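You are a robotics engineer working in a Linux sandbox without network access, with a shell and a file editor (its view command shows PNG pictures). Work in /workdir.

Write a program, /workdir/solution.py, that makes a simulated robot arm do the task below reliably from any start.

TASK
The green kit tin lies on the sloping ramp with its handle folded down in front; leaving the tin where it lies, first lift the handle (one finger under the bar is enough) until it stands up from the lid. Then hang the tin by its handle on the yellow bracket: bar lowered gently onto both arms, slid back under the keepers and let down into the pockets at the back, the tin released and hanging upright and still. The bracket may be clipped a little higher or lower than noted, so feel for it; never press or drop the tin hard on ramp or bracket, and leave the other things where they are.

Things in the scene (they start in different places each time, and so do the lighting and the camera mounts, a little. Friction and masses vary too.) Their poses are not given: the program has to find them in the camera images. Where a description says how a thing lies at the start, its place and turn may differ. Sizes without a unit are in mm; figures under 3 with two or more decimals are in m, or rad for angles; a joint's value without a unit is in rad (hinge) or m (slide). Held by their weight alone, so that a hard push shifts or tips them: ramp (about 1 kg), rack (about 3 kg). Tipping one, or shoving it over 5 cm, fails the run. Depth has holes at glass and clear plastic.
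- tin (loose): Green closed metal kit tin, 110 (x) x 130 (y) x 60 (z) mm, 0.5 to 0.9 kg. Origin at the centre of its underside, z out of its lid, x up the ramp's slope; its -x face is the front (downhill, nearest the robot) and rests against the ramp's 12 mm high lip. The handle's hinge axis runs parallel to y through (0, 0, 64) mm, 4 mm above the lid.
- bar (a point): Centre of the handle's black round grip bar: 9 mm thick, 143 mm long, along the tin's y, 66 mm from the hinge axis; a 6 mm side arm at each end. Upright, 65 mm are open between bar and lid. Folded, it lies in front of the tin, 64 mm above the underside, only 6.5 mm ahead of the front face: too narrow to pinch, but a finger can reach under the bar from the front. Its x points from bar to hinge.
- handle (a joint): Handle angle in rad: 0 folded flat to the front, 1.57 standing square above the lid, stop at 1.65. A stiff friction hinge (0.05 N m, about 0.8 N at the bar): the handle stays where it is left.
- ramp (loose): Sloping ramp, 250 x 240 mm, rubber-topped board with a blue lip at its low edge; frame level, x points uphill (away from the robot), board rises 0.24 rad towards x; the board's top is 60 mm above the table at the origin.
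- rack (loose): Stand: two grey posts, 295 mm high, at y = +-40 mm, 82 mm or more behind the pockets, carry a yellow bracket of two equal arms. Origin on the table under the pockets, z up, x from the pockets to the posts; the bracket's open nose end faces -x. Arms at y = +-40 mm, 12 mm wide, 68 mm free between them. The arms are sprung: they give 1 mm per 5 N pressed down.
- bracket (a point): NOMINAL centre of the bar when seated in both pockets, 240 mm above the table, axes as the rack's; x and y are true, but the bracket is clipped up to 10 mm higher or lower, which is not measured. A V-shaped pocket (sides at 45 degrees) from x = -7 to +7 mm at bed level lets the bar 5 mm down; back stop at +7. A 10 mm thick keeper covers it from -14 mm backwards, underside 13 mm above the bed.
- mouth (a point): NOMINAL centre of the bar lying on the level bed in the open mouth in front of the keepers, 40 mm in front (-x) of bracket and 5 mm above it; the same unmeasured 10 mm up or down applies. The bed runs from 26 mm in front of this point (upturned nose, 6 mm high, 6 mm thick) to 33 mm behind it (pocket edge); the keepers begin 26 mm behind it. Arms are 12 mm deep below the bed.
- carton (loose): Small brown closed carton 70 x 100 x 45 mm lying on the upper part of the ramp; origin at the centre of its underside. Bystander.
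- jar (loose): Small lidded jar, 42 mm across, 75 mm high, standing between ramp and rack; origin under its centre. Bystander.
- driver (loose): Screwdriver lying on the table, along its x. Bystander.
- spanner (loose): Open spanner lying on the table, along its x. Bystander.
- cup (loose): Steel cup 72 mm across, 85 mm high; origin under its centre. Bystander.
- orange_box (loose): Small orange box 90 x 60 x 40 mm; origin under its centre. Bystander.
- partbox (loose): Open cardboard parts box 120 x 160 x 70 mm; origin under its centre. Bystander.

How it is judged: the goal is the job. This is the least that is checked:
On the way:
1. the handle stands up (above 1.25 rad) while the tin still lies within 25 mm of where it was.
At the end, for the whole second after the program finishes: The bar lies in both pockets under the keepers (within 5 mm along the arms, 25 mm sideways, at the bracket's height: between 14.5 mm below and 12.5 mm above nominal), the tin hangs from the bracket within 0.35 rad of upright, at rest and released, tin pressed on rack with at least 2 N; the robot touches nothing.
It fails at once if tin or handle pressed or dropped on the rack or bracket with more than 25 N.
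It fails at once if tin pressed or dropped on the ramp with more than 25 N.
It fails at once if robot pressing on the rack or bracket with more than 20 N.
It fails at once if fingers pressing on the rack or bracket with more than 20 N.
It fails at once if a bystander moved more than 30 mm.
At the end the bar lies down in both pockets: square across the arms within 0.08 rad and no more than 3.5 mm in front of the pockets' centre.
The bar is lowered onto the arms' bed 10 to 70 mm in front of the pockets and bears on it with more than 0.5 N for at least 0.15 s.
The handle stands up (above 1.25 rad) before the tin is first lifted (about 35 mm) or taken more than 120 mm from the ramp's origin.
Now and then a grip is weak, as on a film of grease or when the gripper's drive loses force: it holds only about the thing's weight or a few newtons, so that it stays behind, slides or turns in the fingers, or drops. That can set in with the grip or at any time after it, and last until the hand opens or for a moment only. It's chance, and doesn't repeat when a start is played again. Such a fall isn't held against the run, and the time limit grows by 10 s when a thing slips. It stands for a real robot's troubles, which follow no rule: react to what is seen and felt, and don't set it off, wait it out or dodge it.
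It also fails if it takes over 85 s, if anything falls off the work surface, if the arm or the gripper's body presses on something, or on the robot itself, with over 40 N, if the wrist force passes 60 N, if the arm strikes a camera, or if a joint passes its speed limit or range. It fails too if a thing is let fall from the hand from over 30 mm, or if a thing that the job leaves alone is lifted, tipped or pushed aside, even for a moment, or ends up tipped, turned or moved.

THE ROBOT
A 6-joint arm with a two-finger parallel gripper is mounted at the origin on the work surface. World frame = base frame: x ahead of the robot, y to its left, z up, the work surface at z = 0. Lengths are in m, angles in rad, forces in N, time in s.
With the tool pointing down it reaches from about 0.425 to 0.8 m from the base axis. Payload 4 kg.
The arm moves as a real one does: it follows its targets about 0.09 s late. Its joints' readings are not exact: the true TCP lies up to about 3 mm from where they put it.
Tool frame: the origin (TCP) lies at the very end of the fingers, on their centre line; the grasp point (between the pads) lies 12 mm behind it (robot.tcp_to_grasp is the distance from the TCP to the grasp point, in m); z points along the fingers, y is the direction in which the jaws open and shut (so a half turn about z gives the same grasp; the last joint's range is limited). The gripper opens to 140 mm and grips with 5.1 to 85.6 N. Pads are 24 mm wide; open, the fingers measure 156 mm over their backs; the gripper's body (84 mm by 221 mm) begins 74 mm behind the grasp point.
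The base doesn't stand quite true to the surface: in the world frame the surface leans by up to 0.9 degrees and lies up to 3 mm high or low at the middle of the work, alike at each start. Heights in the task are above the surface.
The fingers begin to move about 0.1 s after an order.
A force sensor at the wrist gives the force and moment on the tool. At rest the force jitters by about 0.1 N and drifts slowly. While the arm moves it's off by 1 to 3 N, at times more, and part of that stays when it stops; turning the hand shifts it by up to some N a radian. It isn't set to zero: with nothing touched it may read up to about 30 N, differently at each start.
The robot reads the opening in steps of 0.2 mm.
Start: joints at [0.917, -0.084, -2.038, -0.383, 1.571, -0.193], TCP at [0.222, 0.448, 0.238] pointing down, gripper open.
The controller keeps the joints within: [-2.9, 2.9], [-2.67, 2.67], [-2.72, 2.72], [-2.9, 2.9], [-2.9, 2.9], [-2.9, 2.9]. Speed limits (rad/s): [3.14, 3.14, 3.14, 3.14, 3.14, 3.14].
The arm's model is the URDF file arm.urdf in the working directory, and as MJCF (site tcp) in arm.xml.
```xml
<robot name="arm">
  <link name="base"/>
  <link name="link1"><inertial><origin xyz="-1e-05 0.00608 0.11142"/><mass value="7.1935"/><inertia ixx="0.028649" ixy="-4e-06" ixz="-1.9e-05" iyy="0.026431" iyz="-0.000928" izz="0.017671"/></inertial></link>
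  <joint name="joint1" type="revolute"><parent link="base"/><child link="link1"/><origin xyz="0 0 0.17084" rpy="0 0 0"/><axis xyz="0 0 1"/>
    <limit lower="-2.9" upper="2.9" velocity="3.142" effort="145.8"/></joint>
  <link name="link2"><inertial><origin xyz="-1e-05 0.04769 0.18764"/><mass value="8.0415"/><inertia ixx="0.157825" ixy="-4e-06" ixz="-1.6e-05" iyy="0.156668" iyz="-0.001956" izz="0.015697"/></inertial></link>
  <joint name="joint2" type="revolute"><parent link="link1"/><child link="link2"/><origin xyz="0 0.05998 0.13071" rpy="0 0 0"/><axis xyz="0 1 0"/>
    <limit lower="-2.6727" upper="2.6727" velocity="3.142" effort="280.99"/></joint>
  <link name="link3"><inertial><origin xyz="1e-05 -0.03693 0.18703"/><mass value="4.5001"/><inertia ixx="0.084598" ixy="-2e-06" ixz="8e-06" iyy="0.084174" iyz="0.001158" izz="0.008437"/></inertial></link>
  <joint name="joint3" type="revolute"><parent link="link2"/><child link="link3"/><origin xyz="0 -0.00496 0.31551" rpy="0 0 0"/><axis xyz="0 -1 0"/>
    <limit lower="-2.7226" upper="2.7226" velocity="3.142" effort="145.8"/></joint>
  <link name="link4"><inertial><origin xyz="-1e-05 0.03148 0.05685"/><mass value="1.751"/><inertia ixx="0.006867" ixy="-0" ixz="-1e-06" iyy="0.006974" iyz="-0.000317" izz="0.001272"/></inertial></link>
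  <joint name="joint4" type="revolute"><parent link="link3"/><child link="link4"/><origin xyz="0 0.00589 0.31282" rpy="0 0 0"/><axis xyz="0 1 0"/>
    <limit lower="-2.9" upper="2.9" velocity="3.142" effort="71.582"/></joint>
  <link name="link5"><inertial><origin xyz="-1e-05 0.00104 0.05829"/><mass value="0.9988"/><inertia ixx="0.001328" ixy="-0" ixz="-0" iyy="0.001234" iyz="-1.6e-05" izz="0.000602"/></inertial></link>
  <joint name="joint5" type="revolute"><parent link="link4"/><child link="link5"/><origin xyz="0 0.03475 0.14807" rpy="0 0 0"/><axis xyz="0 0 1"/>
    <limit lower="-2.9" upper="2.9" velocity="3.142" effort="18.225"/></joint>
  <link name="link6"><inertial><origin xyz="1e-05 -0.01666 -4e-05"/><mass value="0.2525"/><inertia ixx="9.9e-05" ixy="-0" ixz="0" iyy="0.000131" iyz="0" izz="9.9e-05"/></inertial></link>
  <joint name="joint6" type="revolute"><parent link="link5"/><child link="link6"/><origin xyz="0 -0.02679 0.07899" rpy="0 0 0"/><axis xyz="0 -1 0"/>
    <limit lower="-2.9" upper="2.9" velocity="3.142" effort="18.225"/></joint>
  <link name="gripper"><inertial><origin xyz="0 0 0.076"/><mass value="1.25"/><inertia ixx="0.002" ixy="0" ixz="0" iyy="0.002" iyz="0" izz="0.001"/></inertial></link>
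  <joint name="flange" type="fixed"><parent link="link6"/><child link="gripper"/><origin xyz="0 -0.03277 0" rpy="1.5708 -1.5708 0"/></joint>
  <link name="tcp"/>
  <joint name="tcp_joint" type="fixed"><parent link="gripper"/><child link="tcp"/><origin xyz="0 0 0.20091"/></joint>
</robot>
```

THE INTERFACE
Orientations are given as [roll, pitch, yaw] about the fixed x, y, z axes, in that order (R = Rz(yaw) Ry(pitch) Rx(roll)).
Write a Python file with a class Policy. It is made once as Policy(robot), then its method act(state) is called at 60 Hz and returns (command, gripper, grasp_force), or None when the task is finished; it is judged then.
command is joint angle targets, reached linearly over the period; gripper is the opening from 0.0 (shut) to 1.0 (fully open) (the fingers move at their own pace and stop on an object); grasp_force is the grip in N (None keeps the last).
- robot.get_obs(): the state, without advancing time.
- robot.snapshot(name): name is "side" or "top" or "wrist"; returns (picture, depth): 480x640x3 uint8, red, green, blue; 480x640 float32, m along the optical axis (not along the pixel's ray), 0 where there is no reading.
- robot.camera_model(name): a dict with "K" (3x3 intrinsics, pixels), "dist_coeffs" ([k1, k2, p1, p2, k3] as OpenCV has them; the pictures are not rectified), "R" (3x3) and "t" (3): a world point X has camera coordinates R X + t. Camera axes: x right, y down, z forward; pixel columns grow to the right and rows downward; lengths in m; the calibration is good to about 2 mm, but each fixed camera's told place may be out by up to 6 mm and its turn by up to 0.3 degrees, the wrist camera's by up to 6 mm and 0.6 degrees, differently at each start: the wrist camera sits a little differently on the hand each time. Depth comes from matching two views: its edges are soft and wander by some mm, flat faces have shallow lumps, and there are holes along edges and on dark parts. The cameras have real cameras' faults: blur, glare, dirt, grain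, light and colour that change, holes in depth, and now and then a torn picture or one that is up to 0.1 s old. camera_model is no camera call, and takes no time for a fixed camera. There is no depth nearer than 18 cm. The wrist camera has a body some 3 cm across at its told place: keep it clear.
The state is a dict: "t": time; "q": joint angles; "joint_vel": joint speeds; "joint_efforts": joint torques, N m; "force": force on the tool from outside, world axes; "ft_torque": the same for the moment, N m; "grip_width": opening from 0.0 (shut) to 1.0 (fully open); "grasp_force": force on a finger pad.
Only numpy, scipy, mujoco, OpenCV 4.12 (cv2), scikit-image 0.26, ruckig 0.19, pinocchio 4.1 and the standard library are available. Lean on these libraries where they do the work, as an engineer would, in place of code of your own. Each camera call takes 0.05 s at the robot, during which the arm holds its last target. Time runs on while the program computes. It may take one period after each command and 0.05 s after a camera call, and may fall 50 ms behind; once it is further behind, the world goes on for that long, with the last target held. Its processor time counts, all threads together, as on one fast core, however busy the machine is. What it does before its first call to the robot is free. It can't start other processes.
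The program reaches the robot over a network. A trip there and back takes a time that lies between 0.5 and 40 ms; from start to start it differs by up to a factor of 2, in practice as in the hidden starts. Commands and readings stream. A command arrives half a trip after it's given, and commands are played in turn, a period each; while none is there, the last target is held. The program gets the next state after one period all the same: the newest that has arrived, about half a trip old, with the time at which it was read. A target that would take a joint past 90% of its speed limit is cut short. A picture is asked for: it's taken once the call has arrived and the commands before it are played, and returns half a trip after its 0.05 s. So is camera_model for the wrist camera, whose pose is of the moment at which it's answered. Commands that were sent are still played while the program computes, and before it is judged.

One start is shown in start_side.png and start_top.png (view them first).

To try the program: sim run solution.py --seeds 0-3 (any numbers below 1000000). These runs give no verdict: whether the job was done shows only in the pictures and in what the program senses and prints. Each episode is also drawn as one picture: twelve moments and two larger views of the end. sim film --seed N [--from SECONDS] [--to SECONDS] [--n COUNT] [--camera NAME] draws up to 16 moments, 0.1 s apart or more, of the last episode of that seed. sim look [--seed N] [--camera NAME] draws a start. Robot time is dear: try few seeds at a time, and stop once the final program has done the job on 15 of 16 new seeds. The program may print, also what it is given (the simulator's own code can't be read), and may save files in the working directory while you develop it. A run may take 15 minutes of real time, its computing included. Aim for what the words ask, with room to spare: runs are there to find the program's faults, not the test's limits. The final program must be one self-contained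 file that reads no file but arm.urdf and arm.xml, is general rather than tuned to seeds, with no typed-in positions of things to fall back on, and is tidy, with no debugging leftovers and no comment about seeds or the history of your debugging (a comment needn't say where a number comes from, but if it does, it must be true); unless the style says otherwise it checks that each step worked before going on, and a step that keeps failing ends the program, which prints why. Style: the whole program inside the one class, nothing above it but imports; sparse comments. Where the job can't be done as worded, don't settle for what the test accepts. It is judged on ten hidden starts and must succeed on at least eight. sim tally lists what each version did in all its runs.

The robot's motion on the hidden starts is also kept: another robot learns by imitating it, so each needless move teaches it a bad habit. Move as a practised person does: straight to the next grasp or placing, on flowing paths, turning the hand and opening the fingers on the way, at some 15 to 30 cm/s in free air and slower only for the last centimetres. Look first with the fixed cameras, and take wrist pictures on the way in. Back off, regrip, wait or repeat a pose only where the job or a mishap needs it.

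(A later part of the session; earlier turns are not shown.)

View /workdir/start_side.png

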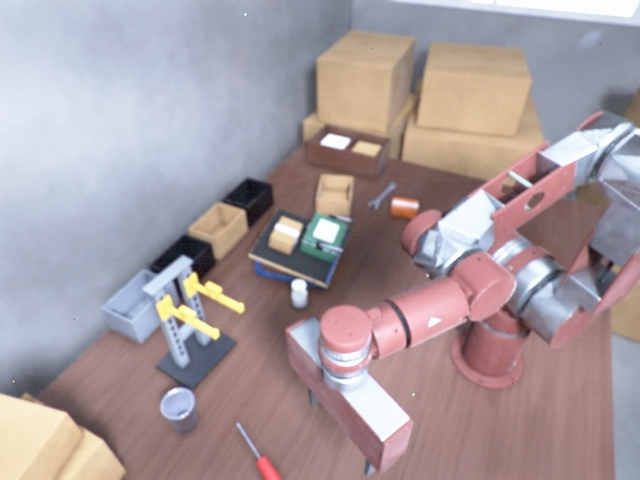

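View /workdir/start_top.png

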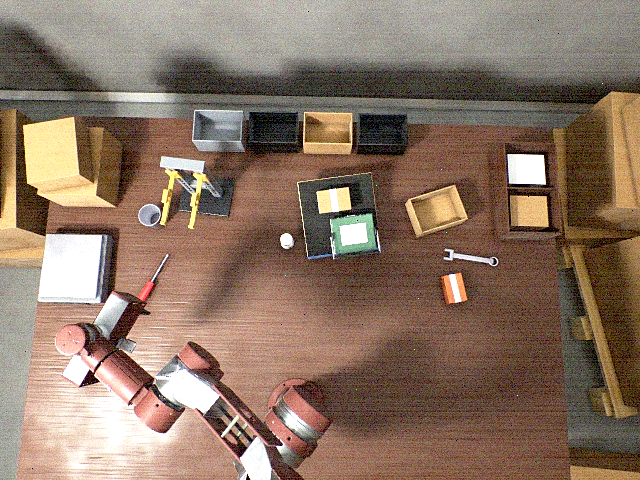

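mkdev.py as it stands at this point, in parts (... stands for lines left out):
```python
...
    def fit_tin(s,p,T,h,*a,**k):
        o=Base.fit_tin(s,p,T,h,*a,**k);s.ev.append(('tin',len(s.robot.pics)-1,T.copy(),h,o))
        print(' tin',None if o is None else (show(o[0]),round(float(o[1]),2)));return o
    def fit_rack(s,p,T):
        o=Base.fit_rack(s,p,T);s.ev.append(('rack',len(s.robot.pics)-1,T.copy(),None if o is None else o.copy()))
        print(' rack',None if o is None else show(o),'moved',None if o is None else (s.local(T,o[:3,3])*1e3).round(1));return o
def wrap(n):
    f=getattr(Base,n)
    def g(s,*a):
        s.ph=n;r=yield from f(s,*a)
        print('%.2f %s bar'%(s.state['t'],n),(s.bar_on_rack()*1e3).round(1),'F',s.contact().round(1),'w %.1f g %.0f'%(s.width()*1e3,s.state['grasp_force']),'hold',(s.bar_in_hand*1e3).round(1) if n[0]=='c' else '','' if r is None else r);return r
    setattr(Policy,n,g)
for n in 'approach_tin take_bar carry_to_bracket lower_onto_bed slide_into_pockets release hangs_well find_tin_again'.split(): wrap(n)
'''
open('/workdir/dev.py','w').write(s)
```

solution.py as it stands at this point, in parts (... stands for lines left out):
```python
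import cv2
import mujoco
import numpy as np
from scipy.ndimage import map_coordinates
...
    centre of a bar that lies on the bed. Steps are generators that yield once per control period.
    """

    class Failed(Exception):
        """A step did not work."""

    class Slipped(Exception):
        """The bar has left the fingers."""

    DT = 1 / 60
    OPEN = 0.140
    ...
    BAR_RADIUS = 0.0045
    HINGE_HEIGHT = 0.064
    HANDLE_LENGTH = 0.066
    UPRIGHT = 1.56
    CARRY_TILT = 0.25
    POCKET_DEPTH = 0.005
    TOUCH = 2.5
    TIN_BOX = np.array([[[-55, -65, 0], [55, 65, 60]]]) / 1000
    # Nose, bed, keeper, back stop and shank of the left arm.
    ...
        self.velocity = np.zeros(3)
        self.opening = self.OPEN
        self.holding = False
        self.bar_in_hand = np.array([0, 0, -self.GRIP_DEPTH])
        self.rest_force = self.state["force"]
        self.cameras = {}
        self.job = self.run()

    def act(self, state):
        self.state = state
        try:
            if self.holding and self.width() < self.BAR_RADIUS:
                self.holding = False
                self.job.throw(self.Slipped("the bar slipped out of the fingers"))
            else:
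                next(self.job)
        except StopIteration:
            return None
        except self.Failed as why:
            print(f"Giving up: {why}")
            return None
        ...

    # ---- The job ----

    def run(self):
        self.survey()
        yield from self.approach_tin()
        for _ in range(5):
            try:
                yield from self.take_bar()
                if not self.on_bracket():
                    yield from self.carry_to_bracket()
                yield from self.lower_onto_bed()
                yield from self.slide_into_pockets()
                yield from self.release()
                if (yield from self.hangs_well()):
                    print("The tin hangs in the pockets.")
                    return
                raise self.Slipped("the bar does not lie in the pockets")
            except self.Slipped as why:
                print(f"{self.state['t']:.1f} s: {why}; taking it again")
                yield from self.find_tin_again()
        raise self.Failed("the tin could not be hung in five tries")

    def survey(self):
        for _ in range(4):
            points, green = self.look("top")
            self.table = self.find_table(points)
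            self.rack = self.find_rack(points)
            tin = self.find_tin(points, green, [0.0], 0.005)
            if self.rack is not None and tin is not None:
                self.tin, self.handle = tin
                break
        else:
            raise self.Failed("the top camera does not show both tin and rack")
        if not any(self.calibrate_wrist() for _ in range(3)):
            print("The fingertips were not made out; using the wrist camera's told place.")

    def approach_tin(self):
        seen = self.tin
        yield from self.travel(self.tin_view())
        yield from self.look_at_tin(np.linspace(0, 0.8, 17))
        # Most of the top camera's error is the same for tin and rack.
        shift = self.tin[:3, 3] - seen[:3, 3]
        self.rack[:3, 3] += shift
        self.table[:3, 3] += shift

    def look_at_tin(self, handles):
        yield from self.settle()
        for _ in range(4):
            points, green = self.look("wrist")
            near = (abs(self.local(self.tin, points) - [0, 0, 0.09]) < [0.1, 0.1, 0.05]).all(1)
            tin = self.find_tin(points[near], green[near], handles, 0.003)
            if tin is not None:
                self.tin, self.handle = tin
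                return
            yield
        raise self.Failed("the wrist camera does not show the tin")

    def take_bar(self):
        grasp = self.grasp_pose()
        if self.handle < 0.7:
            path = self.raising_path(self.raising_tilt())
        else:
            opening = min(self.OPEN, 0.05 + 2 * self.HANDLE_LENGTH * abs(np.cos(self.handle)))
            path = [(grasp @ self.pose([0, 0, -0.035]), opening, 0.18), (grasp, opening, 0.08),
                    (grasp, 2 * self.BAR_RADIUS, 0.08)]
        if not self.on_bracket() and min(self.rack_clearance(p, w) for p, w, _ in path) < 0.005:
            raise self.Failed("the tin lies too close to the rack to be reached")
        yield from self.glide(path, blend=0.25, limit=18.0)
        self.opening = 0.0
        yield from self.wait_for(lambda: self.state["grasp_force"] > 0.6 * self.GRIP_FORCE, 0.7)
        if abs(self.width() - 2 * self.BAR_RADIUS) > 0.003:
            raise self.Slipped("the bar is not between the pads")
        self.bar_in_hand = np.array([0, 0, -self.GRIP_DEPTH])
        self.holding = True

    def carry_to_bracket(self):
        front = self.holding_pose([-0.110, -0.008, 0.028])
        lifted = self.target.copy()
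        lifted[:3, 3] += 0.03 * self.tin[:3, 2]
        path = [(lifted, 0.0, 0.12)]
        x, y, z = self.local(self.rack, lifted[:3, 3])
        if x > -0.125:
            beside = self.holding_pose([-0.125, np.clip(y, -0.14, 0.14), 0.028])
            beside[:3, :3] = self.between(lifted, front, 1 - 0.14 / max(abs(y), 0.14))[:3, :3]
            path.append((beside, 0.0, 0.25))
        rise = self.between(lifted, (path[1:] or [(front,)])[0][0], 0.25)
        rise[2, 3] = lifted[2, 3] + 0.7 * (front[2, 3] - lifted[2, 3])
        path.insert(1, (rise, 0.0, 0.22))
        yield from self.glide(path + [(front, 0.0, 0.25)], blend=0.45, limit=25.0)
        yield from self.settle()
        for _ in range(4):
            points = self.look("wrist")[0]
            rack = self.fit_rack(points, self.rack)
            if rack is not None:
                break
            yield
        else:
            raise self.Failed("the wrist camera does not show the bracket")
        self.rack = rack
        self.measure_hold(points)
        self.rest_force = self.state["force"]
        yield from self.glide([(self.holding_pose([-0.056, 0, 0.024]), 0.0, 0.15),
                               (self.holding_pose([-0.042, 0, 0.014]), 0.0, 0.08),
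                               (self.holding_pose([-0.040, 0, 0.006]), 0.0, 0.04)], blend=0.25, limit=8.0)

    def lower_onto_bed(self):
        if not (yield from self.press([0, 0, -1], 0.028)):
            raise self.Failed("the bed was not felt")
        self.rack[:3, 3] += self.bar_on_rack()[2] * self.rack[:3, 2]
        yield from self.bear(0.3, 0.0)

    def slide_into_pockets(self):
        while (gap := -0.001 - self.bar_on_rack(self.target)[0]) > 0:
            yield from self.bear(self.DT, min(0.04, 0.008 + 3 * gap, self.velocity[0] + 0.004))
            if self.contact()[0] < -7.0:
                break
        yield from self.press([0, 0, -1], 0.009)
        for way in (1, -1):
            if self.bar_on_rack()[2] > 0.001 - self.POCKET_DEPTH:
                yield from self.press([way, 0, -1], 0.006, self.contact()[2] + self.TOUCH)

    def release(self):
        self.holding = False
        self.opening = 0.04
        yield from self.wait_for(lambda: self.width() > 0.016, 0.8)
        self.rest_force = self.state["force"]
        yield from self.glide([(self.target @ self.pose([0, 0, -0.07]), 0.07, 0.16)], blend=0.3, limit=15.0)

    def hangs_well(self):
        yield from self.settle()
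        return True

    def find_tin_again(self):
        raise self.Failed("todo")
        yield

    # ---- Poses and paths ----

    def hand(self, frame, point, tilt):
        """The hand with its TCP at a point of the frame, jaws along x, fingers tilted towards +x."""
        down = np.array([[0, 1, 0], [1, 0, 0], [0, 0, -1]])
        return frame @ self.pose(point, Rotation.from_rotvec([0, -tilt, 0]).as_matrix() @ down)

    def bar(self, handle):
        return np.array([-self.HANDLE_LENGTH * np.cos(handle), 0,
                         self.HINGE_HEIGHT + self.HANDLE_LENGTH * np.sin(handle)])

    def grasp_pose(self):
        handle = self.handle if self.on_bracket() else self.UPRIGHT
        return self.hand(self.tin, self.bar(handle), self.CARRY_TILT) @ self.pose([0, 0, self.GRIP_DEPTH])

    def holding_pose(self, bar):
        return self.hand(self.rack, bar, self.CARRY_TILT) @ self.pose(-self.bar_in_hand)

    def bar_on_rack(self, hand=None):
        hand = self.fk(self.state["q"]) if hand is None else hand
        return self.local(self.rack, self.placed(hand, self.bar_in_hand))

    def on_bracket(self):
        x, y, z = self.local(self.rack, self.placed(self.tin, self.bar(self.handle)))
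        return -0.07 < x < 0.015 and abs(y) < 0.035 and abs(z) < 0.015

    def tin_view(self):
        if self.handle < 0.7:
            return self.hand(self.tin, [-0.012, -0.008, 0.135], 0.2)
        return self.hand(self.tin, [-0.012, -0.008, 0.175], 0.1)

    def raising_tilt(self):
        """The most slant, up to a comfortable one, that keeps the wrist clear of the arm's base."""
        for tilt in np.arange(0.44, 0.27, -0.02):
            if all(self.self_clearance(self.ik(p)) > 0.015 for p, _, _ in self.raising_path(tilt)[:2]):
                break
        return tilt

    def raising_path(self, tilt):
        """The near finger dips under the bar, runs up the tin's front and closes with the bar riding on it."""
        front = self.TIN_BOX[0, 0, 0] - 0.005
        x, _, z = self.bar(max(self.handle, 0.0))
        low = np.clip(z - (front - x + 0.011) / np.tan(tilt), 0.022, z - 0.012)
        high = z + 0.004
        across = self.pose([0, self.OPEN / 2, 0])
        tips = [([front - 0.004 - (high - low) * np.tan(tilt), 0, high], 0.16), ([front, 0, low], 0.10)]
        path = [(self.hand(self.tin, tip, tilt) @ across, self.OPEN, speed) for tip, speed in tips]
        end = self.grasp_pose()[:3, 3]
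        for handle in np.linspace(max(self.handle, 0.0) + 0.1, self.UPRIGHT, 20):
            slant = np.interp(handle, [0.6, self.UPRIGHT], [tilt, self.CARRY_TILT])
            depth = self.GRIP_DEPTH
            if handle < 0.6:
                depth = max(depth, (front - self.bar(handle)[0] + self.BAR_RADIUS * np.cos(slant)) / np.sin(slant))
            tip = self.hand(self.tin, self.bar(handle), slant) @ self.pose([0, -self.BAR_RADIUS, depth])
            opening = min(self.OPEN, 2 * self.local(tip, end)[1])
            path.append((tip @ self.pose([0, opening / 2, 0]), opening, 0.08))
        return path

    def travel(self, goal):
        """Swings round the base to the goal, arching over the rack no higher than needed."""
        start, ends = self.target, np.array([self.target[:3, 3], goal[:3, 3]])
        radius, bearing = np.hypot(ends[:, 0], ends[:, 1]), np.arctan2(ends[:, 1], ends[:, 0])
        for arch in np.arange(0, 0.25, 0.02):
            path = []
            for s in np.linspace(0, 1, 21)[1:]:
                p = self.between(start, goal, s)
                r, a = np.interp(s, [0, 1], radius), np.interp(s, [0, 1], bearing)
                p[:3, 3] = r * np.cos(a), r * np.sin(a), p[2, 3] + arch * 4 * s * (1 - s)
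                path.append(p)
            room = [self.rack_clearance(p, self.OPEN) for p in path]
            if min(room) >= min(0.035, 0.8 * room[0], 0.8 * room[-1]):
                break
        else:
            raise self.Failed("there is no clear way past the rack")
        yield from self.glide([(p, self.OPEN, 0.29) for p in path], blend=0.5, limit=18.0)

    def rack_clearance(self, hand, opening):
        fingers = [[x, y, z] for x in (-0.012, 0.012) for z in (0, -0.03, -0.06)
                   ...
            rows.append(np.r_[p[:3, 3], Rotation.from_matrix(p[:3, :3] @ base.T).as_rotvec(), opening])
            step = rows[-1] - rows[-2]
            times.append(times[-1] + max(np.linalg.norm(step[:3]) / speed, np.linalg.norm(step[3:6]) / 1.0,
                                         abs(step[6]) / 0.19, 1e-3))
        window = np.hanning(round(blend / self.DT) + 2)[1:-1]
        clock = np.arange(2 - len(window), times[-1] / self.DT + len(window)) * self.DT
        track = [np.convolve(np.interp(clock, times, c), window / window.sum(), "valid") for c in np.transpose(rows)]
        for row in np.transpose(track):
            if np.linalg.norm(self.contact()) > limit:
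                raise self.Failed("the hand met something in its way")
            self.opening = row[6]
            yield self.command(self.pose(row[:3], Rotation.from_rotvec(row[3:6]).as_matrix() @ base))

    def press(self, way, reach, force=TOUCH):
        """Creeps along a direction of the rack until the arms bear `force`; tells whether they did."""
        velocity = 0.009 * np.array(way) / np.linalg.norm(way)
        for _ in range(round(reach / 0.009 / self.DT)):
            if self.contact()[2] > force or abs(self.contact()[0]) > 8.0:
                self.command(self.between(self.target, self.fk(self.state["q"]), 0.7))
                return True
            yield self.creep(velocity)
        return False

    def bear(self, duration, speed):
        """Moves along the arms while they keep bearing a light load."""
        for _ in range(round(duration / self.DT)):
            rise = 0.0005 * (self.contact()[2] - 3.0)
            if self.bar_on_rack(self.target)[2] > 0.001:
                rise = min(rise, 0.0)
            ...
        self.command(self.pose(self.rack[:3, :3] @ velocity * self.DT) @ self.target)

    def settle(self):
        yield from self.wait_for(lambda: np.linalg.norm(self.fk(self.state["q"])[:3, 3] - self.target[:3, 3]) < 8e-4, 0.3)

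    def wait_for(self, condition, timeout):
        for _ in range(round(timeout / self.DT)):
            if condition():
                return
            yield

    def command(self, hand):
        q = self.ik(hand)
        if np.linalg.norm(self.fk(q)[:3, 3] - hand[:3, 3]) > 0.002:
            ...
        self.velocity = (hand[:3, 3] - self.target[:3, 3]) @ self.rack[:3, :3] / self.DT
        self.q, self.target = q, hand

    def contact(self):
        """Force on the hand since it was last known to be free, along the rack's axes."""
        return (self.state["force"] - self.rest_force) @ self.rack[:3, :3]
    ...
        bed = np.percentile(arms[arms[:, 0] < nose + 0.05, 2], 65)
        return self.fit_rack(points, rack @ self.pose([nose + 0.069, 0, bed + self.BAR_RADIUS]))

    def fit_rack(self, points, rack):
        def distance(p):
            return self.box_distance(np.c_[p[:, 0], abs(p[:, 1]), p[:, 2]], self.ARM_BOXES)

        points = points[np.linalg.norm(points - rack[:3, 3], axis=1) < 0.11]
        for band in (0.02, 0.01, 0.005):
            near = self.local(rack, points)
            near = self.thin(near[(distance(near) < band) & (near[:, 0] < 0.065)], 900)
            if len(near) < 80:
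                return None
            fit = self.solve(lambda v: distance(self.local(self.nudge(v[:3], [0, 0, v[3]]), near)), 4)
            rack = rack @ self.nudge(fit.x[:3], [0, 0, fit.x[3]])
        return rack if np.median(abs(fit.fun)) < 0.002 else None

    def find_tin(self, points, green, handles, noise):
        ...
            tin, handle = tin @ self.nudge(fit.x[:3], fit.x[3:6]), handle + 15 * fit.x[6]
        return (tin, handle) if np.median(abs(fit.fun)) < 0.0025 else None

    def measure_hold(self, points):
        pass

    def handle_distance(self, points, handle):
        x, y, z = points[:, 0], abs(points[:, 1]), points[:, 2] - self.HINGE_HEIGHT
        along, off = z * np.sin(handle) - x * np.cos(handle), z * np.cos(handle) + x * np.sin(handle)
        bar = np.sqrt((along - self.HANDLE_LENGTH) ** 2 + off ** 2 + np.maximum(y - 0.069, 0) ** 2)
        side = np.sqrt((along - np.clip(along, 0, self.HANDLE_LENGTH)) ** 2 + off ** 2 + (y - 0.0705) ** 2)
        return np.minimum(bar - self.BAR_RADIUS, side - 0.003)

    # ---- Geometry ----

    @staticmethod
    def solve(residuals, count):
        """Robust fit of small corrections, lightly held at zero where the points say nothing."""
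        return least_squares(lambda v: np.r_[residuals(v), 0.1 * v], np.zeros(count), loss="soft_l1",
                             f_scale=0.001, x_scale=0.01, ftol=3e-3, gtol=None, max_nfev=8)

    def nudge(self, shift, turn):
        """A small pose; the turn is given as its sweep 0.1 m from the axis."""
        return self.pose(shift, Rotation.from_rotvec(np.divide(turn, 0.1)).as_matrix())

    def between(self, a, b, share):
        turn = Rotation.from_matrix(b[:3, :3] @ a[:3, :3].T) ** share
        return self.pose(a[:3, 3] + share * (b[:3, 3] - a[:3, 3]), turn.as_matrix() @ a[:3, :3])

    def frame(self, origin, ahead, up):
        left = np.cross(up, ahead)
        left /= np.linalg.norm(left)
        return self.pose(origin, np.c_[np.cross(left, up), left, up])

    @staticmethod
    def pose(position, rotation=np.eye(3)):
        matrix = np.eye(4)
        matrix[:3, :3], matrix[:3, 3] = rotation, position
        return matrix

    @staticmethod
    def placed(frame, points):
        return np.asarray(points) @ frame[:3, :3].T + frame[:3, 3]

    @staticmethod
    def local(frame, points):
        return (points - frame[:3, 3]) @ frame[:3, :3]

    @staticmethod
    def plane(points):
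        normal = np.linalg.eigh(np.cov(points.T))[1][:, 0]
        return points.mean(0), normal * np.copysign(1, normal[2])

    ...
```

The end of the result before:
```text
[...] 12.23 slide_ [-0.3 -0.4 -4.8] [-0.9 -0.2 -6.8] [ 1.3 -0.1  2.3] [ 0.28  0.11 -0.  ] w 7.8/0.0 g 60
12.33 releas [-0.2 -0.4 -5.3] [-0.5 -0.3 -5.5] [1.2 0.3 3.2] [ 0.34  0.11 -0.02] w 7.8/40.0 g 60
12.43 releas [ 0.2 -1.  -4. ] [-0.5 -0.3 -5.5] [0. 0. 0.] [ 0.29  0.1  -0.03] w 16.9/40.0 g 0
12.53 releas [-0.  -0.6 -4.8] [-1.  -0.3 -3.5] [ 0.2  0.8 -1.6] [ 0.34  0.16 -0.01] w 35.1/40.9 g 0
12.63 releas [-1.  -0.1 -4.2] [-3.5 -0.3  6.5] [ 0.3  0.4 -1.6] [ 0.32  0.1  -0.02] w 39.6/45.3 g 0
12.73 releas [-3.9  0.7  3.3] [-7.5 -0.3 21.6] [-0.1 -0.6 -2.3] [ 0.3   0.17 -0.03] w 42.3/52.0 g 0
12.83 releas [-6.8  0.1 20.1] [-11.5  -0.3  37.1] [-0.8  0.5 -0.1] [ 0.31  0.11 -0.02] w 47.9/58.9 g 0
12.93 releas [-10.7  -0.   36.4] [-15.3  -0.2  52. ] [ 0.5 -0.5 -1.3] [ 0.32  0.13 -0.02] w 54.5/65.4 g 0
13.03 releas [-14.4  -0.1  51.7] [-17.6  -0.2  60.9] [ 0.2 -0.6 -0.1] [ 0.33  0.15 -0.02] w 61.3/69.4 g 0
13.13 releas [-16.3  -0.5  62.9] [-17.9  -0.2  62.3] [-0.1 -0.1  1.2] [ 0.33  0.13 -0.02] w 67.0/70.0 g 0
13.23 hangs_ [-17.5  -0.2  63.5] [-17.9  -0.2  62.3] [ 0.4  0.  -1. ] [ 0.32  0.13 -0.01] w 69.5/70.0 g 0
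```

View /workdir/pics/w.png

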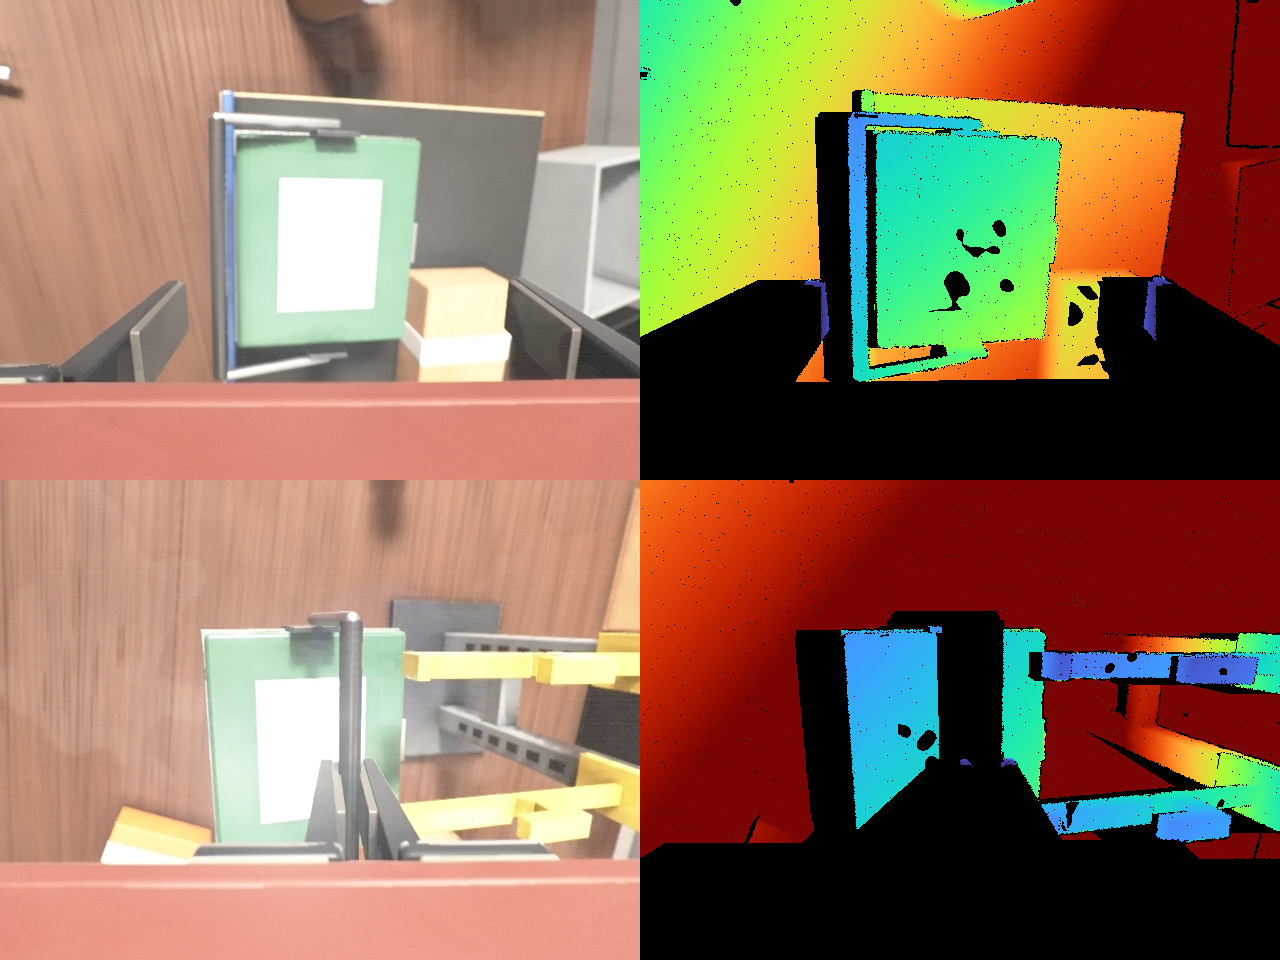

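```bash
cd /workdir; cat > ed4.py <<'E'
exec(open('ed1.py').read().split("rep('''")[0])
rep('''    class Failed(Exception):
        """A step did not work."""

    class Slipped(Exception):
        """The bar has left the fingers."""
''','''    class Failed(Exception):
        """The job cannot go on."""

    class Mishap(Exception):
        """A step went wrong, and the tin has to be taken again."""
''')
rep("    CARRY_TILT = 0.25\n","    CARRY_TILT = 0.25\n    CARRY_HEIGHT = 0.285\n")
rep("TOUCH = 2.5","TOUCH = 3.0\n    CREEP_SPEED = 0.012")
rep('''        self.bar_in_hand = np.array([0, 0, -self.GRIP_DEPTH])
        self.rest_force = self.state["force"]
        self.cameras''','''        self.bar_in_hand = np.array([0, 0, -self.GRIP_DEPTH])
        self.tilt, self.roll = self.CARRY_TILT, 0.0
        self.forces = deque([self.state["force"]], maxlen=6)
        self.rest_force = self.state["force"]
        self.table = self.rack = self.tin = self.handle = None
        self.cameras''')
rep("import cv2\n","from collections import deque\n\nimport cv2\n")
rep('''        self.state = state
        try:''','''        self.state = state
        self.forces.append(state["force"])
        try:''')
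rep("self.job.throw(self.Slipped(","self.job.throw(self.Mishap(")
rep("except self.Failed as why:","except (self.Failed, self.Mishap) as why:")
block("    def run(self):","    # ---- Poses and paths",'''    def run(self):
        self.survey()
        yield from self.approach_tin()
        for _ in range(5):
            try:
                yield from self.take_bar()
                if not self.on_bracket():
                    yield from self.carry_to_bracket()
                    yield from self.lower_onto_bed()
                yield from self.slide_into_pockets()
                yield from self.let_go()
                yield from self.check_hanging()
                return
            except self.Mishap as why:
                print(f"{self.state['t']:.1f} s: {why}")
                yield from self.find_tin_again()
        raise self.Failed("the tin could not be hung in five tries")

    def survey(self):
        for _ in range(5):
            points, green = self.look("top")
            self.table = self.find_table(points)
            self.rack = self.find_rack(points)
            tin = self.find_tin(points, green, [0.0], 0.005)
            if self.rack is not None and tin is not None:
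                self.tin, self.handle = tin
                break
        else:
            raise self.Failed("the top camera does not show both tin and rack")
        if not any(self.calibrate_wrist() for _ in range(3)):
            print("The fingertips were not made out; using the wrist camera's told place.")

    def approach_tin(self):
        seen = self.tin
        yield from self.travel(self.tin_view())
        yield from self.look_at_tin(np.linspace(0, 0.8, 17))
        # Most of the top camera's error is the same for tin and rack.
        shift = self.tin[:3, 3] - seen[:3, 3]
        self.rack[:3, 3] += shift
        self.table[:3, 3] += shift

    def look_at_tin(self, handles):
        yield from self.settle()
        for _ in range(5):
            points, green = self.look("wrist")
            near = (abs(self.local(self.tin, points) - [0, 0, 0.09]) < [0.1, 0.1, 0.05]).all(1)
            tin = self.find_tin(points[near], green[near], handles, 0.003)
            if tin is not None:
                self.tin, self.handle = tin
                return
            yield
        raise self.Failed("the wrist camera does not show the tin")

    def take_bar(self):
        self.tilt = self.steepest(self.CARRY_TILT, 0.0, lambda tilt: [self.grasp_pose(tilt)])
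        self.bar_in_hand, self.roll = np.array([0, 0, -self.GRIP_DEPTH]), 0.0
        if self.handle < 0.7:
            slant = self.steepest(0.44, 0.28, lambda tilt: [p for p, _, _ in self.dipping_path(tilt)])
            path = self.dipping_path(slant) + self.raising_path(slant)
        else:
            grasp = self.grasp_pose(self.tilt)
            opening = min(self.OPEN, 0.04 + 2 * self.HANDLE_LENGTH * abs(np.cos(self.handle)))
            path = [(grasp @ self.pose([0, 0, -0.035]), opening, 0.18), (grasp, opening, 0.08),
                    (grasp, 2 * self.BAR_RADIUS, 0.08)]
        if not self.on_bracket() and min(self.rack_clearance(p, w) for p, w, _ in path) < 0.004:
            raise self.Failed("the tin lies too close to the rack to be reached")
        self.tare()
        yield from self.glide(path, blend=0.25, limit=14.0)
        for _ in range(3):
            self.opening = 0.0
            if (yield from self.wait_for(lambda: self.state["grasp_force"] > 0.6 * self.GRIP_FORCE, 0.6)):
                break
            print(f"{self.state['t']:.1f} s: the grip is weak")
            self.opening = 0.03
            yield from self.wait_for(lambda: self.width() > 0.025, 0.6)
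        else:
            raise self.Mishap("the fingers do not grip")
        if abs(self.width() - 2 * self.BAR_RADIUS) > 0.003:
            raise self.Mishap("the bar is not between the pads")
        self.holding = True

    def carry_to_bracket(self):
        front = [-0.110, -0.008, 0.028]
        self.choose_tilt(self.tilt, front)
        lifted = self.pose(0.045 * self.tin[:3, 2]) @ self.target
        x, y, _ = self.bar_on_rack(lifted)
        stops = [np.array(front)]
        if x > -0.125:
            stops.insert(0, np.array([-0.125, np.clip(y, -0.14, 0.14), front[2]]))
        # The tin is brought upright and above the other things before it has gone far sideways.
        start = np.array([x, y, self.CARRY_HEIGHT - self.local(self.table, self.rack[:3, 3])[2]])
        way = (stops[0] - start) * [1, 1, 0]
        stops.insert(0, start + way * min(0.5, 0.05 / np.linalg.norm(way)))
        gone = np.cumsum(np.linalg.norm(np.diff([start] + stops, axis=0), axis=1))
        heading = self.tin[:3, 0] @ self.rack[:3, :3]
        turns = np.arctan2(heading[1], heading[0]) * (1 - gone / gone[-1])
        path = [(self.holding_pose(stop, turn), 0.0, 0.26) for stop, turn in zip(stops, turns)]
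        yield from self.glide([(lifted, 0.0, 0.14)] + path, blend=0.45, limit=25.0)
        yield from self.settle()
        for _ in range(5):
            points = self.look("wrist")[0]
            rack = self.fit_rack(points, self.rack, level=True)
            if rack is not None:
                break
            yield
        else:
            raise self.Failed("the wrist camera does not show the bracket")
        self.rack = rack
        self.measure_hold(points)

    def lower_onto_bed(self):
        self.tare()
        yield from self.glide([(self.holding_pose([-0.056, 0, 0.024]), 0.0, 0.15),
                               (self.holding_pose([-0.042, 0, 0.014]), 0.0, 0.08),
                               (self.holding_pose([-0.040, 0, 0.005]), 0.0, 0.04)], blend=0.25, limit=10.0)
        if abs(self.contact()[2]) < self.TOUCH:
            self.tare()
        for _ in range(3):
            yield from self.press([0, 0, -1], self.bar_on_rack(self.target)[2] + 0.02)
            yield from self.bear(0.2, 0.0)
            if self.contact()[2] > self.TOUCH / 2:
                self.rack[:3, 3] += self.bar_on_rack()[2] * self.rack[:3, 2]
                return
        raise self.Failed("the bed was not felt")

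    def slide_into_pockets(self):
        while (gap := -0.0005 - self.bar_on_rack(self.target)[0]) > 0 and self.contact()[0] > -8.0:
            yield from self.bear(self.DT, min(0.045, 0.01 + 3 * gap, self.velocity[0] + 0.004))
        yield from self.press([0, 0, -1], 0.009)
        # A bar that is borne too high lies on a flank of the pocket: follow the flank down.
        for way in (1, -1):
            if self.bar_on_rack()[2] > 0.0015 - self.POCKET_DEPTH:
                yield from self.press([way, 0, -1], 0.004, self.contact()[2] + self.TOUCH)

    def let_go(self):
        self.holding = False
        self.opening = max(self.opening, 0.04)
        if not (yield from self.wait_for(lambda: self.width() > 0.016, 1.0)):
            raise self.Failed("the fingers do not open")
        height = self.bar_on_rack(self.target)[2]
        if height < 0.05:
            away = self.target @ self.pose([0, 0, height - 0.06])
            yield from self.glide([(away, 0.08, 0.16)], blend=0.3, limit=25.0)
        yield from self.settle()

    def check_hanging(self):
        seen = yield from self.look_at_bracket()
        if not seen:
            raise self.Mishap("the tin is not seen on the bracket")
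        x, y, z = self.local(self.rack, self.placed(self.tin, self.bar(self.handle)))
        axes = self.rack[:3, :3].T @ self.tin[:3, :3]
        if abs(x) > 0.003 or z > -0.002 or abs(axes[0, 1]) > 0.06:
            raise self.Mishap("the bar does not lie down in both pockets")
        if abs(y) > 0.022 or axes[2, 2] < np.cos(0.3):
            raise self.Failed("the tin hangs askew")
        print("The tin hangs in the pockets.")

    def look_at_bracket(self):
        """Watches a tin that hangs on the arms until it is still; tells whether there is one."""
        last, misses = None, 0
        for _ in range(20):
            points = self.look("wrist")[0]
            tin = self.find_hanging_tin(points)
            if tin is None:
                misses += 1
                if misses == 4:
                    break
                continue
            self.tin, self.handle = tin
            if last is not None and np.linalg.norm(self.tin[:3, 2] - last[:3, 2]) < 0.006:
                break
            last = self.tin
            yield from self.wait_for(lambda: False, 0.05)
        return last is not None

    def find_tin_again(self):
        if self.holding:
            raise self.Failed("the tin in the hand is blocked")
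        x, y, _ = self.bar_on_rack(self.target)
        if x > -0.08 and abs(y) < 0.04:
            yield from self.let_go()
            if (yield from self.look_at_bracket()):
                return
        for velocity in np.linspace(self.velocity, np.zeros(3), 10):
            yield self.creep(velocity)
        self.tare()
        view = self.target
        if self.local(self.table, view[:3, 3])[2] < 0.24:
            self.handle = self.UPRIGHT
            view = self.tin_view()
        clear = self.between(self.target, view, 0.3) if view is self.target else self.target @ self.pose([0, 0, -0.025])
        yield from self.glide([(clear, max(self.opening, 0.04), 0.12), (view, self.OPEN, 0.2)], blend=0.3, limit=25.0)
        yield from self.settle()
        handles = np.linspace(0, np.pi, 41)
        for name in ("wrist", "wrist", "top", "side", "top from home", "top"):
            if name == "top from home":
                yield from self.travel(self.home)
            tin = self.find_tin(*self.look(name.split()[0]), handles, 0.003 if name == "wrist" else 0.005)
            if tin is not None:
                break
        else:
            raise self.Failed("the tin is not found lying lid up")
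        self.tin, self.handle = tin
        if self.handle > 2.3:
            raise self.Failed("the handle has folded away from the robot")
        if np.linalg.norm(self.tin_view()[:3, 3] - self.target[:3, 3]) > 0.03:
            yield from self.travel(self.tin_view())
            yield from self.look_at_tin(handles)

''')
block("    def grasp_pose(self):","    def bar_on_rack",'''    def grasp_pose(self, tilt):
        handle = self.handle if self.on_bracket() else self.UPRIGHT
        return self.hand(self.tin, self.bar(handle), tilt) @ self.pose([0, 0, self.GRIP_DEPTH])

    def holding_pose(self, bar, turn=0.0):
        """The hand that holds the bar level at a point of the rack's frame."""
        frame = self.rack @ self.pose(bar, Rotation.from_rotvec([0, 0, turn]).as_matrix())
        unroll = self.pose([0, 0, 0], Rotation.from_rotvec([0, -self.roll, 0]).as_matrix())
        return self.hand(frame, [0, 0, 0], self.tilt) @ unroll @ self.pose(-self.bar_in_hand)

    def choose_tilt(self, wanted, bar):
        """Keeps the hand's body above the rack's posts and the wrist away from the base."""
        self.tilt = self.steepest(np.clip(wanted, 0.15, 0.45), 0.15, lambda tilt: [self.hand(self.rack, bar, tilt)])

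    def steepest(self, most, least, poses):
        """The greatest tilt whose poses keep the wrist clear of the arm's base."""
        for tilt in np.arange(most, least, -0.02):
            if all(self.self_clearance(self.ik(p)) > 0.015 for p in poses(tilt)):
                return tilt
        return least

''')
block("    def tin_view(self):","    def travel(",'''    def tin_view(self):
        point, most = ([-0.012, -0.008, 0.135], 0.32) if self.handle < 0.7 else ([-0.012, -0.008, 0.18], 0.16)
        return self.hand(self.tin, point, self.steepest(most, -0.1, lambda tilt: [self.hand(self.tin, point, tilt)]))

    def dipping_path(self, slant):
        """The near finger goes down past the bar and under it; the far one stays above the lid."""
        x, _, z = self.bar(max(self.handle, 0.0))
        low = np.clip(z - (self.FINGER_LINE - x + 0.011) / np.tan(slant), 0.022, z - 0.012)
        high = z + 0.004
        tips = [([self.FINGER_LINE - 0.004 - (high - low) * np.tan(slant), 0, high], 0.16),
                ([self.FINGER_LINE, 0, low], 0.10)]
        across = self.pose([0, self.OPEN / 2, 0])
        return [(self.hand(self.tin, tip, slant) @ across, self.OPEN, speed) for tip, speed in tips]

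    def raising_path(self, slant):
        """The near finger runs up the tin's front, then along the bar's arc while the jaws close."""
        path, end = [], self.grasp_pose(self.tilt)[:3, 3]
        for handle in np.linspace(max(self.handle, 0.0) + 0.1, self.UPRIGHT, 20):
            tilt = np.interp(handle, [0.6, self.UPRIGHT], [slant, self.tilt])
            bar, depth = self.bar(handle), self.GRIP_DEPTH
            if handle < 0.6:
                depth = max(depth, (self.FINGER_LINE - bar[0] + self.BAR_RADIUS * np.cos(tilt)) / np.sin(tilt))
            tip = self.hand(self.tin, bar, tilt) @ self.pose([0, -self.BAR_RADIUS, depth])
            opening = min(self.OPEN, 2 * self.local(tip, end)[1])
            path.append((tip @ self.pose([0, opening / 2, 0]), opening, 0.08))
        return path

''')
rep("    UPRIGHT = 1.56\n","    UPRIGHT = 1.56\n    FINGER_LINE = -0.060\n")
rep("/ 1.0,\n                                         abs(step[6]) / 0.19","/ 0.8,\n                                         abs(step[6]) / 0.16")
rep('''        for row in np.transpose(track):
            if np.linalg.norm(self.contact()) > limit:
                raise self.Failed("the hand met something in its way")
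            self.opening = row[6]
''','''        # The fingers lag more than the arm, so they are ordered earlier.
        track[6] = np.pad(track[6], (0, 4), "edge")[4:]
        for row in np.transpose(track):
            if np.linalg.norm(self.contact()) > limit:
                self.command(self.fk(self.state["q"]))
                self.velocity = np.zeros(3)
                raise self.Mishap("the hand met something in its way")
            self.opening = row[6]
''')
block("    def press(self","    def bear(",'''    def press(self, way, reach, force=TOUCH):
        """Creeps along a direction of the rack until the arms bear `force`."""
        velocity = self.CREEP_SPEED * np.array(way) / np.linalg.norm(way)
        for _ in range(round(reach / self.CREEP_SPEED / self.DT)):
            if self.contact()[2] > force or self.contact()[0] * way[0] < -8.0:
                self.command(self.between(self.target, self.fk(self.state["q"]), 0.6))
                return
            yield self.creep(velocity)

''')
rep("(self.contact()[2] - 3.0)","(self.contact()[2] - self.TOUCH - 0.5)")
rep('''            if condition():
                return
            yield
''','''            if condition():
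                return True
            yield
        return False
''')
rep('''        yield from self.wait_for(lambda: np.linalg.norm(self.fk(self.state["q"])[:3, 3] - self.target[:3, 3]) < 8e-4, 0.3)''',
'''        yield from self.wait_for(lambda: abs(self.state["q"] - self.q).max() < 0.002, 0.25)''')
rep('''    def contact(self):''','''    def tare(self):
        self.rest_force = np.mean(self.forces, axis=0)

    def contact(self):''')
rep("def fit_rack(self, points, rack):","def fit_rack(self, points, rack, level=False):")
rep('''            fit = self.solve(lambda v: distance(self.local(self.nudge(v[:3], [0, 0, v[3]]), near)), 4)
            rack = rack @ self.nudge(fit.x[:3], [0, 0, fit.x[3]])
''','''            both = min(np.sum(near[:, 1] > 0), np.sum(near[:, 1] < 0)) > 100
            turns = np.array([[level and both, 0, 0], [0, 0, 1]])
            fit = self.solve(lambda v: distance(self.local(self.nudge(v[:3], v[3:] @ turns), near)), 5)
            rack = rack @ self.nudge(fit.x[:3], fit.x[3:] @ turns)
''')
block("    def measure_hold","    def handle_distance",'''    def measure_hold(self, points):
        """Finds from the lid how far the bar has slid or turned between the pads."""
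        hand = self.fk(self.state["q"])
        bar = self.placed(hand, self.bar_in_hand)
        near = self.local(self.frame(bar, self.rack[:3, 0], self.rack[:3, 2]), points)
        lid = points[(abs(near - [-0.01, 0.02, -0.075]) < [0.045, 0.035, 0.03]).all(1)]
        if len(lid) < 200:
            return
        centre, normal = self.plane(lid)
        tin = self.frame(bar - normal * ((bar - centre) @ normal + 0.06), hand[:3, 1], normal)
        for _ in range(2):
            fit = self.fit_tin(points, tin, self.UPRIGHT)
            if fit is None:
                return
            tin = fit[0]
        tin = np.linalg.inv(hand) @ tin
        hinge, along = self.placed(tin, [0, 0, self.HINGE_HEIGHT]), tin[:3, 1]
        if abs(hinge[1]) > 0.045:
            return
        self.roll = np.arctan2(-along[2], along[0])
        outward = np.array([np.sin(self.roll), 0, np.cos(self.roll)])
        self.bar_in_hand = hinge * [1, 0, 1] - outward * np.sqrt(self.HANDLE_LENGTH ** 2 - hinge[1] ** 2)
        plumb = self.placed(tin, self.TIN_BOX[0].mean(0)) - self.bar_in_hand
        self.choose_tilt(np.arctan2(-plumb[1], plumb @ outward), [-0.09, 0, 0.028])

    def find_hanging_tin(self, points):
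        rack = self.fit_rack(points, self.rack)
        if rack is None:
            return None
        self.rack = rack
        near = self.local(rack, points)
        x, y, z = near[:, 0], abs(near[:, 1]), near[:, 2]
        bar = x[(abs(x + 0.03) < 0.04) & (abs(z) < 0.008) & ((y < 0.028) | (abs(y - 0.059) < 0.008))]
        lid = near[(abs(near - [-0.02, 0, -0.072]) < [0.095, 0.09, 0.02]).all(1) & (x < 0.068)]
        if len(lid) < 500:
            return None
        centre, normal = self.plane(lid)
        along = np.median(bar) if len(bar) > 30 else np.percentile(lid[:, 0], 1) + self.TIN_BOX[0, 1, 0]
        above = np.array([along, np.percentile(lid[:, 1], 99) - self.TIN_BOX[0, 1, 1], 0])
        tin = rack @ self.frame(above - normal * ((above - centre) @ normal + 0.06), [1, 0, 0], normal)
        points = points[self.arm_distance(near) > 0.003]
        fit = self.fit_tin(points, tin, np.pi / 2)
        return fit and self.fit_tin(points, *fit)

    def arm_distance(self, points):
        return self.box_distance(np.c_[points[:, 0], abs(points[:, 1]), points[:, 2]], self.ARM_BOXES)

''')
rep('''        def distance(p):
            return self.box_distance(np.c_[p[:, 0], abs(p[:, 1]), p[:, 2]], self.ARM_BOXES)

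''','')
rep("(distance(near) < band) & (near[:, 0] < 0.065)","(self.arm_distance(near) < band) & (near[:, 0] < 0.065)")
rep("lambda v: distance(self.local(self.nudge(v[:3], v[3:] @","lambda v: self.arm_distance(self.local(self.nudge(v[:3], v[3:] @")
open('solution.py','w').write(s)
s=open('mkdev.py').read()
s=s.replace("def fit_rack(s,p,T):","def fit_rack(s,p,T,**k):").replace("Base.fit_rack(s,p,T)","Base.fit_rack(s,p,T,**k)").replace("release hangs_well","let_go check_hanging").replace("(s.bar_in_hand*1e3).round(1) if n[0]=='c' else ''","((s.bar_in_hand*1e3).round(1),round(float(s.tilt),3),round(float(s.roll),3)) if n[:2]=='ca' else (s.local(s.rack,s.placed(s.tin,s.bar(s.handle)))*1e3).round(1) if n[:2]=='ch' else ''")
open('mkdev.py','w').write(s)
E
python ed4.py && python mkdev.py && sim run dev.py --seeds 1-3
```

```text
seed 1: ran (15.4 s, 0.41 s of it while the program computed)
  peaks (forces smoothed over 0.04 s; joint_speed as a share of its limit): {'wrist_N': 7.26, 'joint_speed': 0.63}
  printed:
     rack [547.2, 340.8, 239.5, 0.013, -0.006, -0.057] moved [-2.9  7.4  0.6]
     tin ([566.0, -152.1, 42.6, 0.035, -0.272, 0.132], -0.04)
     tin ([568.5, -161.9, 49.2, -0.01, -0.253, 0.201], 0.12)
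    3.50 approach_tin bar [  -9.  -506.4  -57.5] F [-0.3  0.5  0.1] w 140.0 g 0 hold  
    5.86 take_bar bar [  13.4 -498.9  -64.4] F [-1.2  0.4  0.8] w 8.0 g 60 hold  
     rack [550.4, 330.0, 246.8, 0.005, -0.006, -0.028] moved [ 0.7 -0.9  0.8]
     tin ([439.8, 327.3, 141.5, 0.013, -0.002, -0.056], 1.34)
     tin ([439.9, 327.2, 141.5, 0.013, -0.002, -0.059], 0.51)
    8.97 carry_to_bracket bar [-111.4   -7.4   25.4] F [-0.1 -0.  -5.8] w 7.8 g 60 hold (array([ -2.7,  -0. , -13.8]), 0.244, 0.001) 
    11.00 lower_onto_bed bar [-39.3   0.3   0. ] F [-0.8 -0.2  4. ] w 7.8 g 60 hold  
    12.77 slide_into_pockets bar [ 0.2  0.2 -4.6] F [-0.3 -0.4  3.1] w 7.8 g 60 hold  
    13.73 let_go bar [-15.7   0.   58.8] F [-0.6  0.   5.1] w 79.9 g 0 hold  
     rack [550.6, 328.5, 244.8, 0.005, -0.006, -0.027] moved [ 0.3 -1.5 -1.1]
     tin ([550.6, 330.6, 109.7, 0.001, -0.002, -0.025], 1.56)
     tin ([550.7, 330.5, 109.7, 0.002, -0.002, -0.025], 1.56)
     rack [551.0, 328.8, 245.6, 0.005, -0.006, -0.028] moved [0.3 0.3 0.8]
     tin ([551.4, 331.1, 110.4, 0.002, -0.003, -0.024], 1.56)
     tin ([551.4, 331.0, 110.3, 0.002, -0.003, -0.025], 1.56)
    The tin hangs in the pockets.
    13.93 check_hanging bar [-16.7   1.1  58.2] F [-0.7  0.1  5.1] w 80.1 g 0 hold [-0.8  1.9 -5.2] 
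    ID 193984
seed 2: ran (14.03 s, 0.46 s of it while the program computed)
  peaks (forces smoothed over 0.04 s; joint_speed as a share of its limit): {'wrist_N': 8.82, 'joint_speed': 0.67}
  printed:
     rack [600.2, -216.8, 250.6, 0.009, -0.008, -0.169] moved [-0.5  4.2  1.3]
     tin ([559.8, 316.0, 56.7, 0.021, -0.243, -0.003], -0.01)
     tin ([553.8, 318.3, 52.1, 0.006, -0.257, 0.062], 0.14)
    2.06 approach_tin bar [-172.6  496.9  -52.8] F [ 0.1 -0.2  0.3] w 140.0 g 0 hold  
    4.49 take_bar bar [-163.1  509.3  -71.5] F [-1.1  0.2  0.9] w 8.0 g 60 hold  
     rack [593.1, -216.0, 252.0, 0.006, -0.008, -0.191] moved [-0.6 -1.7  6. ]
     tin ([486.5, -203.8, 142.0, 0.011, -0.005, -0.173], 0.49)
     tin ([486.5, -203.9, 142.0, 0.01, -0.005, -0.172], 0.51)
    7.58 carry_to_bracket bar [-109.8   -9.5   20.9] F [ 0.3 -0.2 -6.4] w 7.8 g 60 hold (array([ -1.3,  -0. , -14.4]), 0.229, -0.0) 
    9.63 lower_onto_bed bar [-39.4  -0.2  -0. ] F [-0.6 -0.   3.3] w 7.8 g 60 hold  
    11.40 slide_into_pockets bar [-0.  -0.2 -5.2] F [-2.2  0.3  3.8] w 7.8 g 60 hold  
    12.37 let_go bar [-14.9   0.2  59.3] F [-0.8  0.5  7. ] w 79.9 g 0 hold  
     rack [593.1, -216.4, 249.0, 0.006, -0.008, -0.189] moved [ 0.  -0.4 -1.6]
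     tin ([594.0, -214.7, 113.9, 0.006, 0.007, -0.188], 1.54)
     tin ([593.9, -214.7, 113.9, 0.005, 0.008, -0.188], 1.54)
     rack [593.7, -216.6, 249.9, 0.006, -0.008, -0.186] moved [ 0.7 -0.   0.9]
     tin ([594.7, -215.2, 114.7, 0.004, 0.005, -0.188], 1.54)
     tin ([595.0, -215.2, 114.8, 0.005, 0.004, -0.187], 1.54)
    The tin hangs in the pockets.
    12.57 check_hanging bar [-16.    0.5  58.9] F [-0.4  0.1  6.7] w 80.1 g 0 hold [-0.4  0.9 -5.1] 
    ID 234075
seed 3: ran (15.28 s, 0.47 s of it while the program computed)
  peaks (forces smoothed over 0.04 s; joint_speed as a share of its limit): {'wrist_N': 7.76, 'joint_speed': 0.73}
  printed:
     rack [647.4, 162.4, 246.5, 0.003, -0.007, -0.076] moved [0.4 1.9 1.4]
     tin ([529.0, -250.5, 46.5, -0.006, -0.24, -0.036], -0.04)
     tin ([527.1, -247.6, 47.3, -0.001, -0.247, -0.084], 0.17)
    3.81 approach_tin bar [-136.  -433.5  -56.8] F [ 0.2  0.3 -0.2] w 140.0 g 0 hold  
    6.14 take_bar bar [-119.9 -420.1  -71.3] F [-0.8  0.6  0.5] w 8.0 g 60 hold  
     rack [643.0, 167.8, 251.3, 0.002, -0.006, -0.142] moved [-2.6  2.3  4.1]
     tin ([536.1, 163.5, 142.9, 0.003, -0.0, -0.077], 0.58)
     tin ([536.3, 163.5, 143.0, 0.002, -0.001, -0.074], 0.56)
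    8.82 carry_to_bracket bar [-106.8  -19.8   22.4] F [-0.4  0.4 -6.2] w 7.8 g 60 hold (array([ -1.8,  -0. , -14.2]), 0.236, -0.0) 
    10.86 lower_onto_bed bar [-39.3   0.2   0. ] F [-0.4  0.3  3.7] w 7.8 g 60 hold  
    12.61 slide_into_pockets bar [-0.1  0.2 -4.9] F [-2.3 -0.8  3.1] w 7.8 g 60 hold  
    13.57 let_go bar [-15.3  -0.1  59.2] F [-0.7 -0.1  4.8] w 79.9 g 0 hold  
     rack [642.6, 166.6, 249.1, 0.002, -0.006, -0.14] moved [-0.2 -1.2 -1.4]
     tin ([642.7, 168.7, 113.9, 0.002, 0.005, -0.137], 1.56)
     tin ([642.5, 168.9, 113.9, 0.002, 0.005, -0.138], 1.56)
     rack [643.2, 166.8, 250.0, 0.002, -0.006, -0.139] moved [0.5 0.2 0.8]
     tin ([643.6, 169.1, 114.6, 0.002, 0.004, -0.131], 1.55)
     tin ([643.7, 169.0, 114.7, 0.001, 0.004, -0.13], 1.55)
    The tin hangs in the pockets.
    13.78 check_hanging bar [-16.    1.   58.7] F [-0.3 -0.1  6.4] w 80.1 g 0 hold [-0.5  2.3 -5.3] 
    ID 64406
seed 1 drawn, picture: /workdir/pics/film_18_1.png
seed 2 drawn, picture: /workdir/pics/film_18_2.png
seed 3 drawn, picture: /workdir/pics/film_18_3.png
3 run
```

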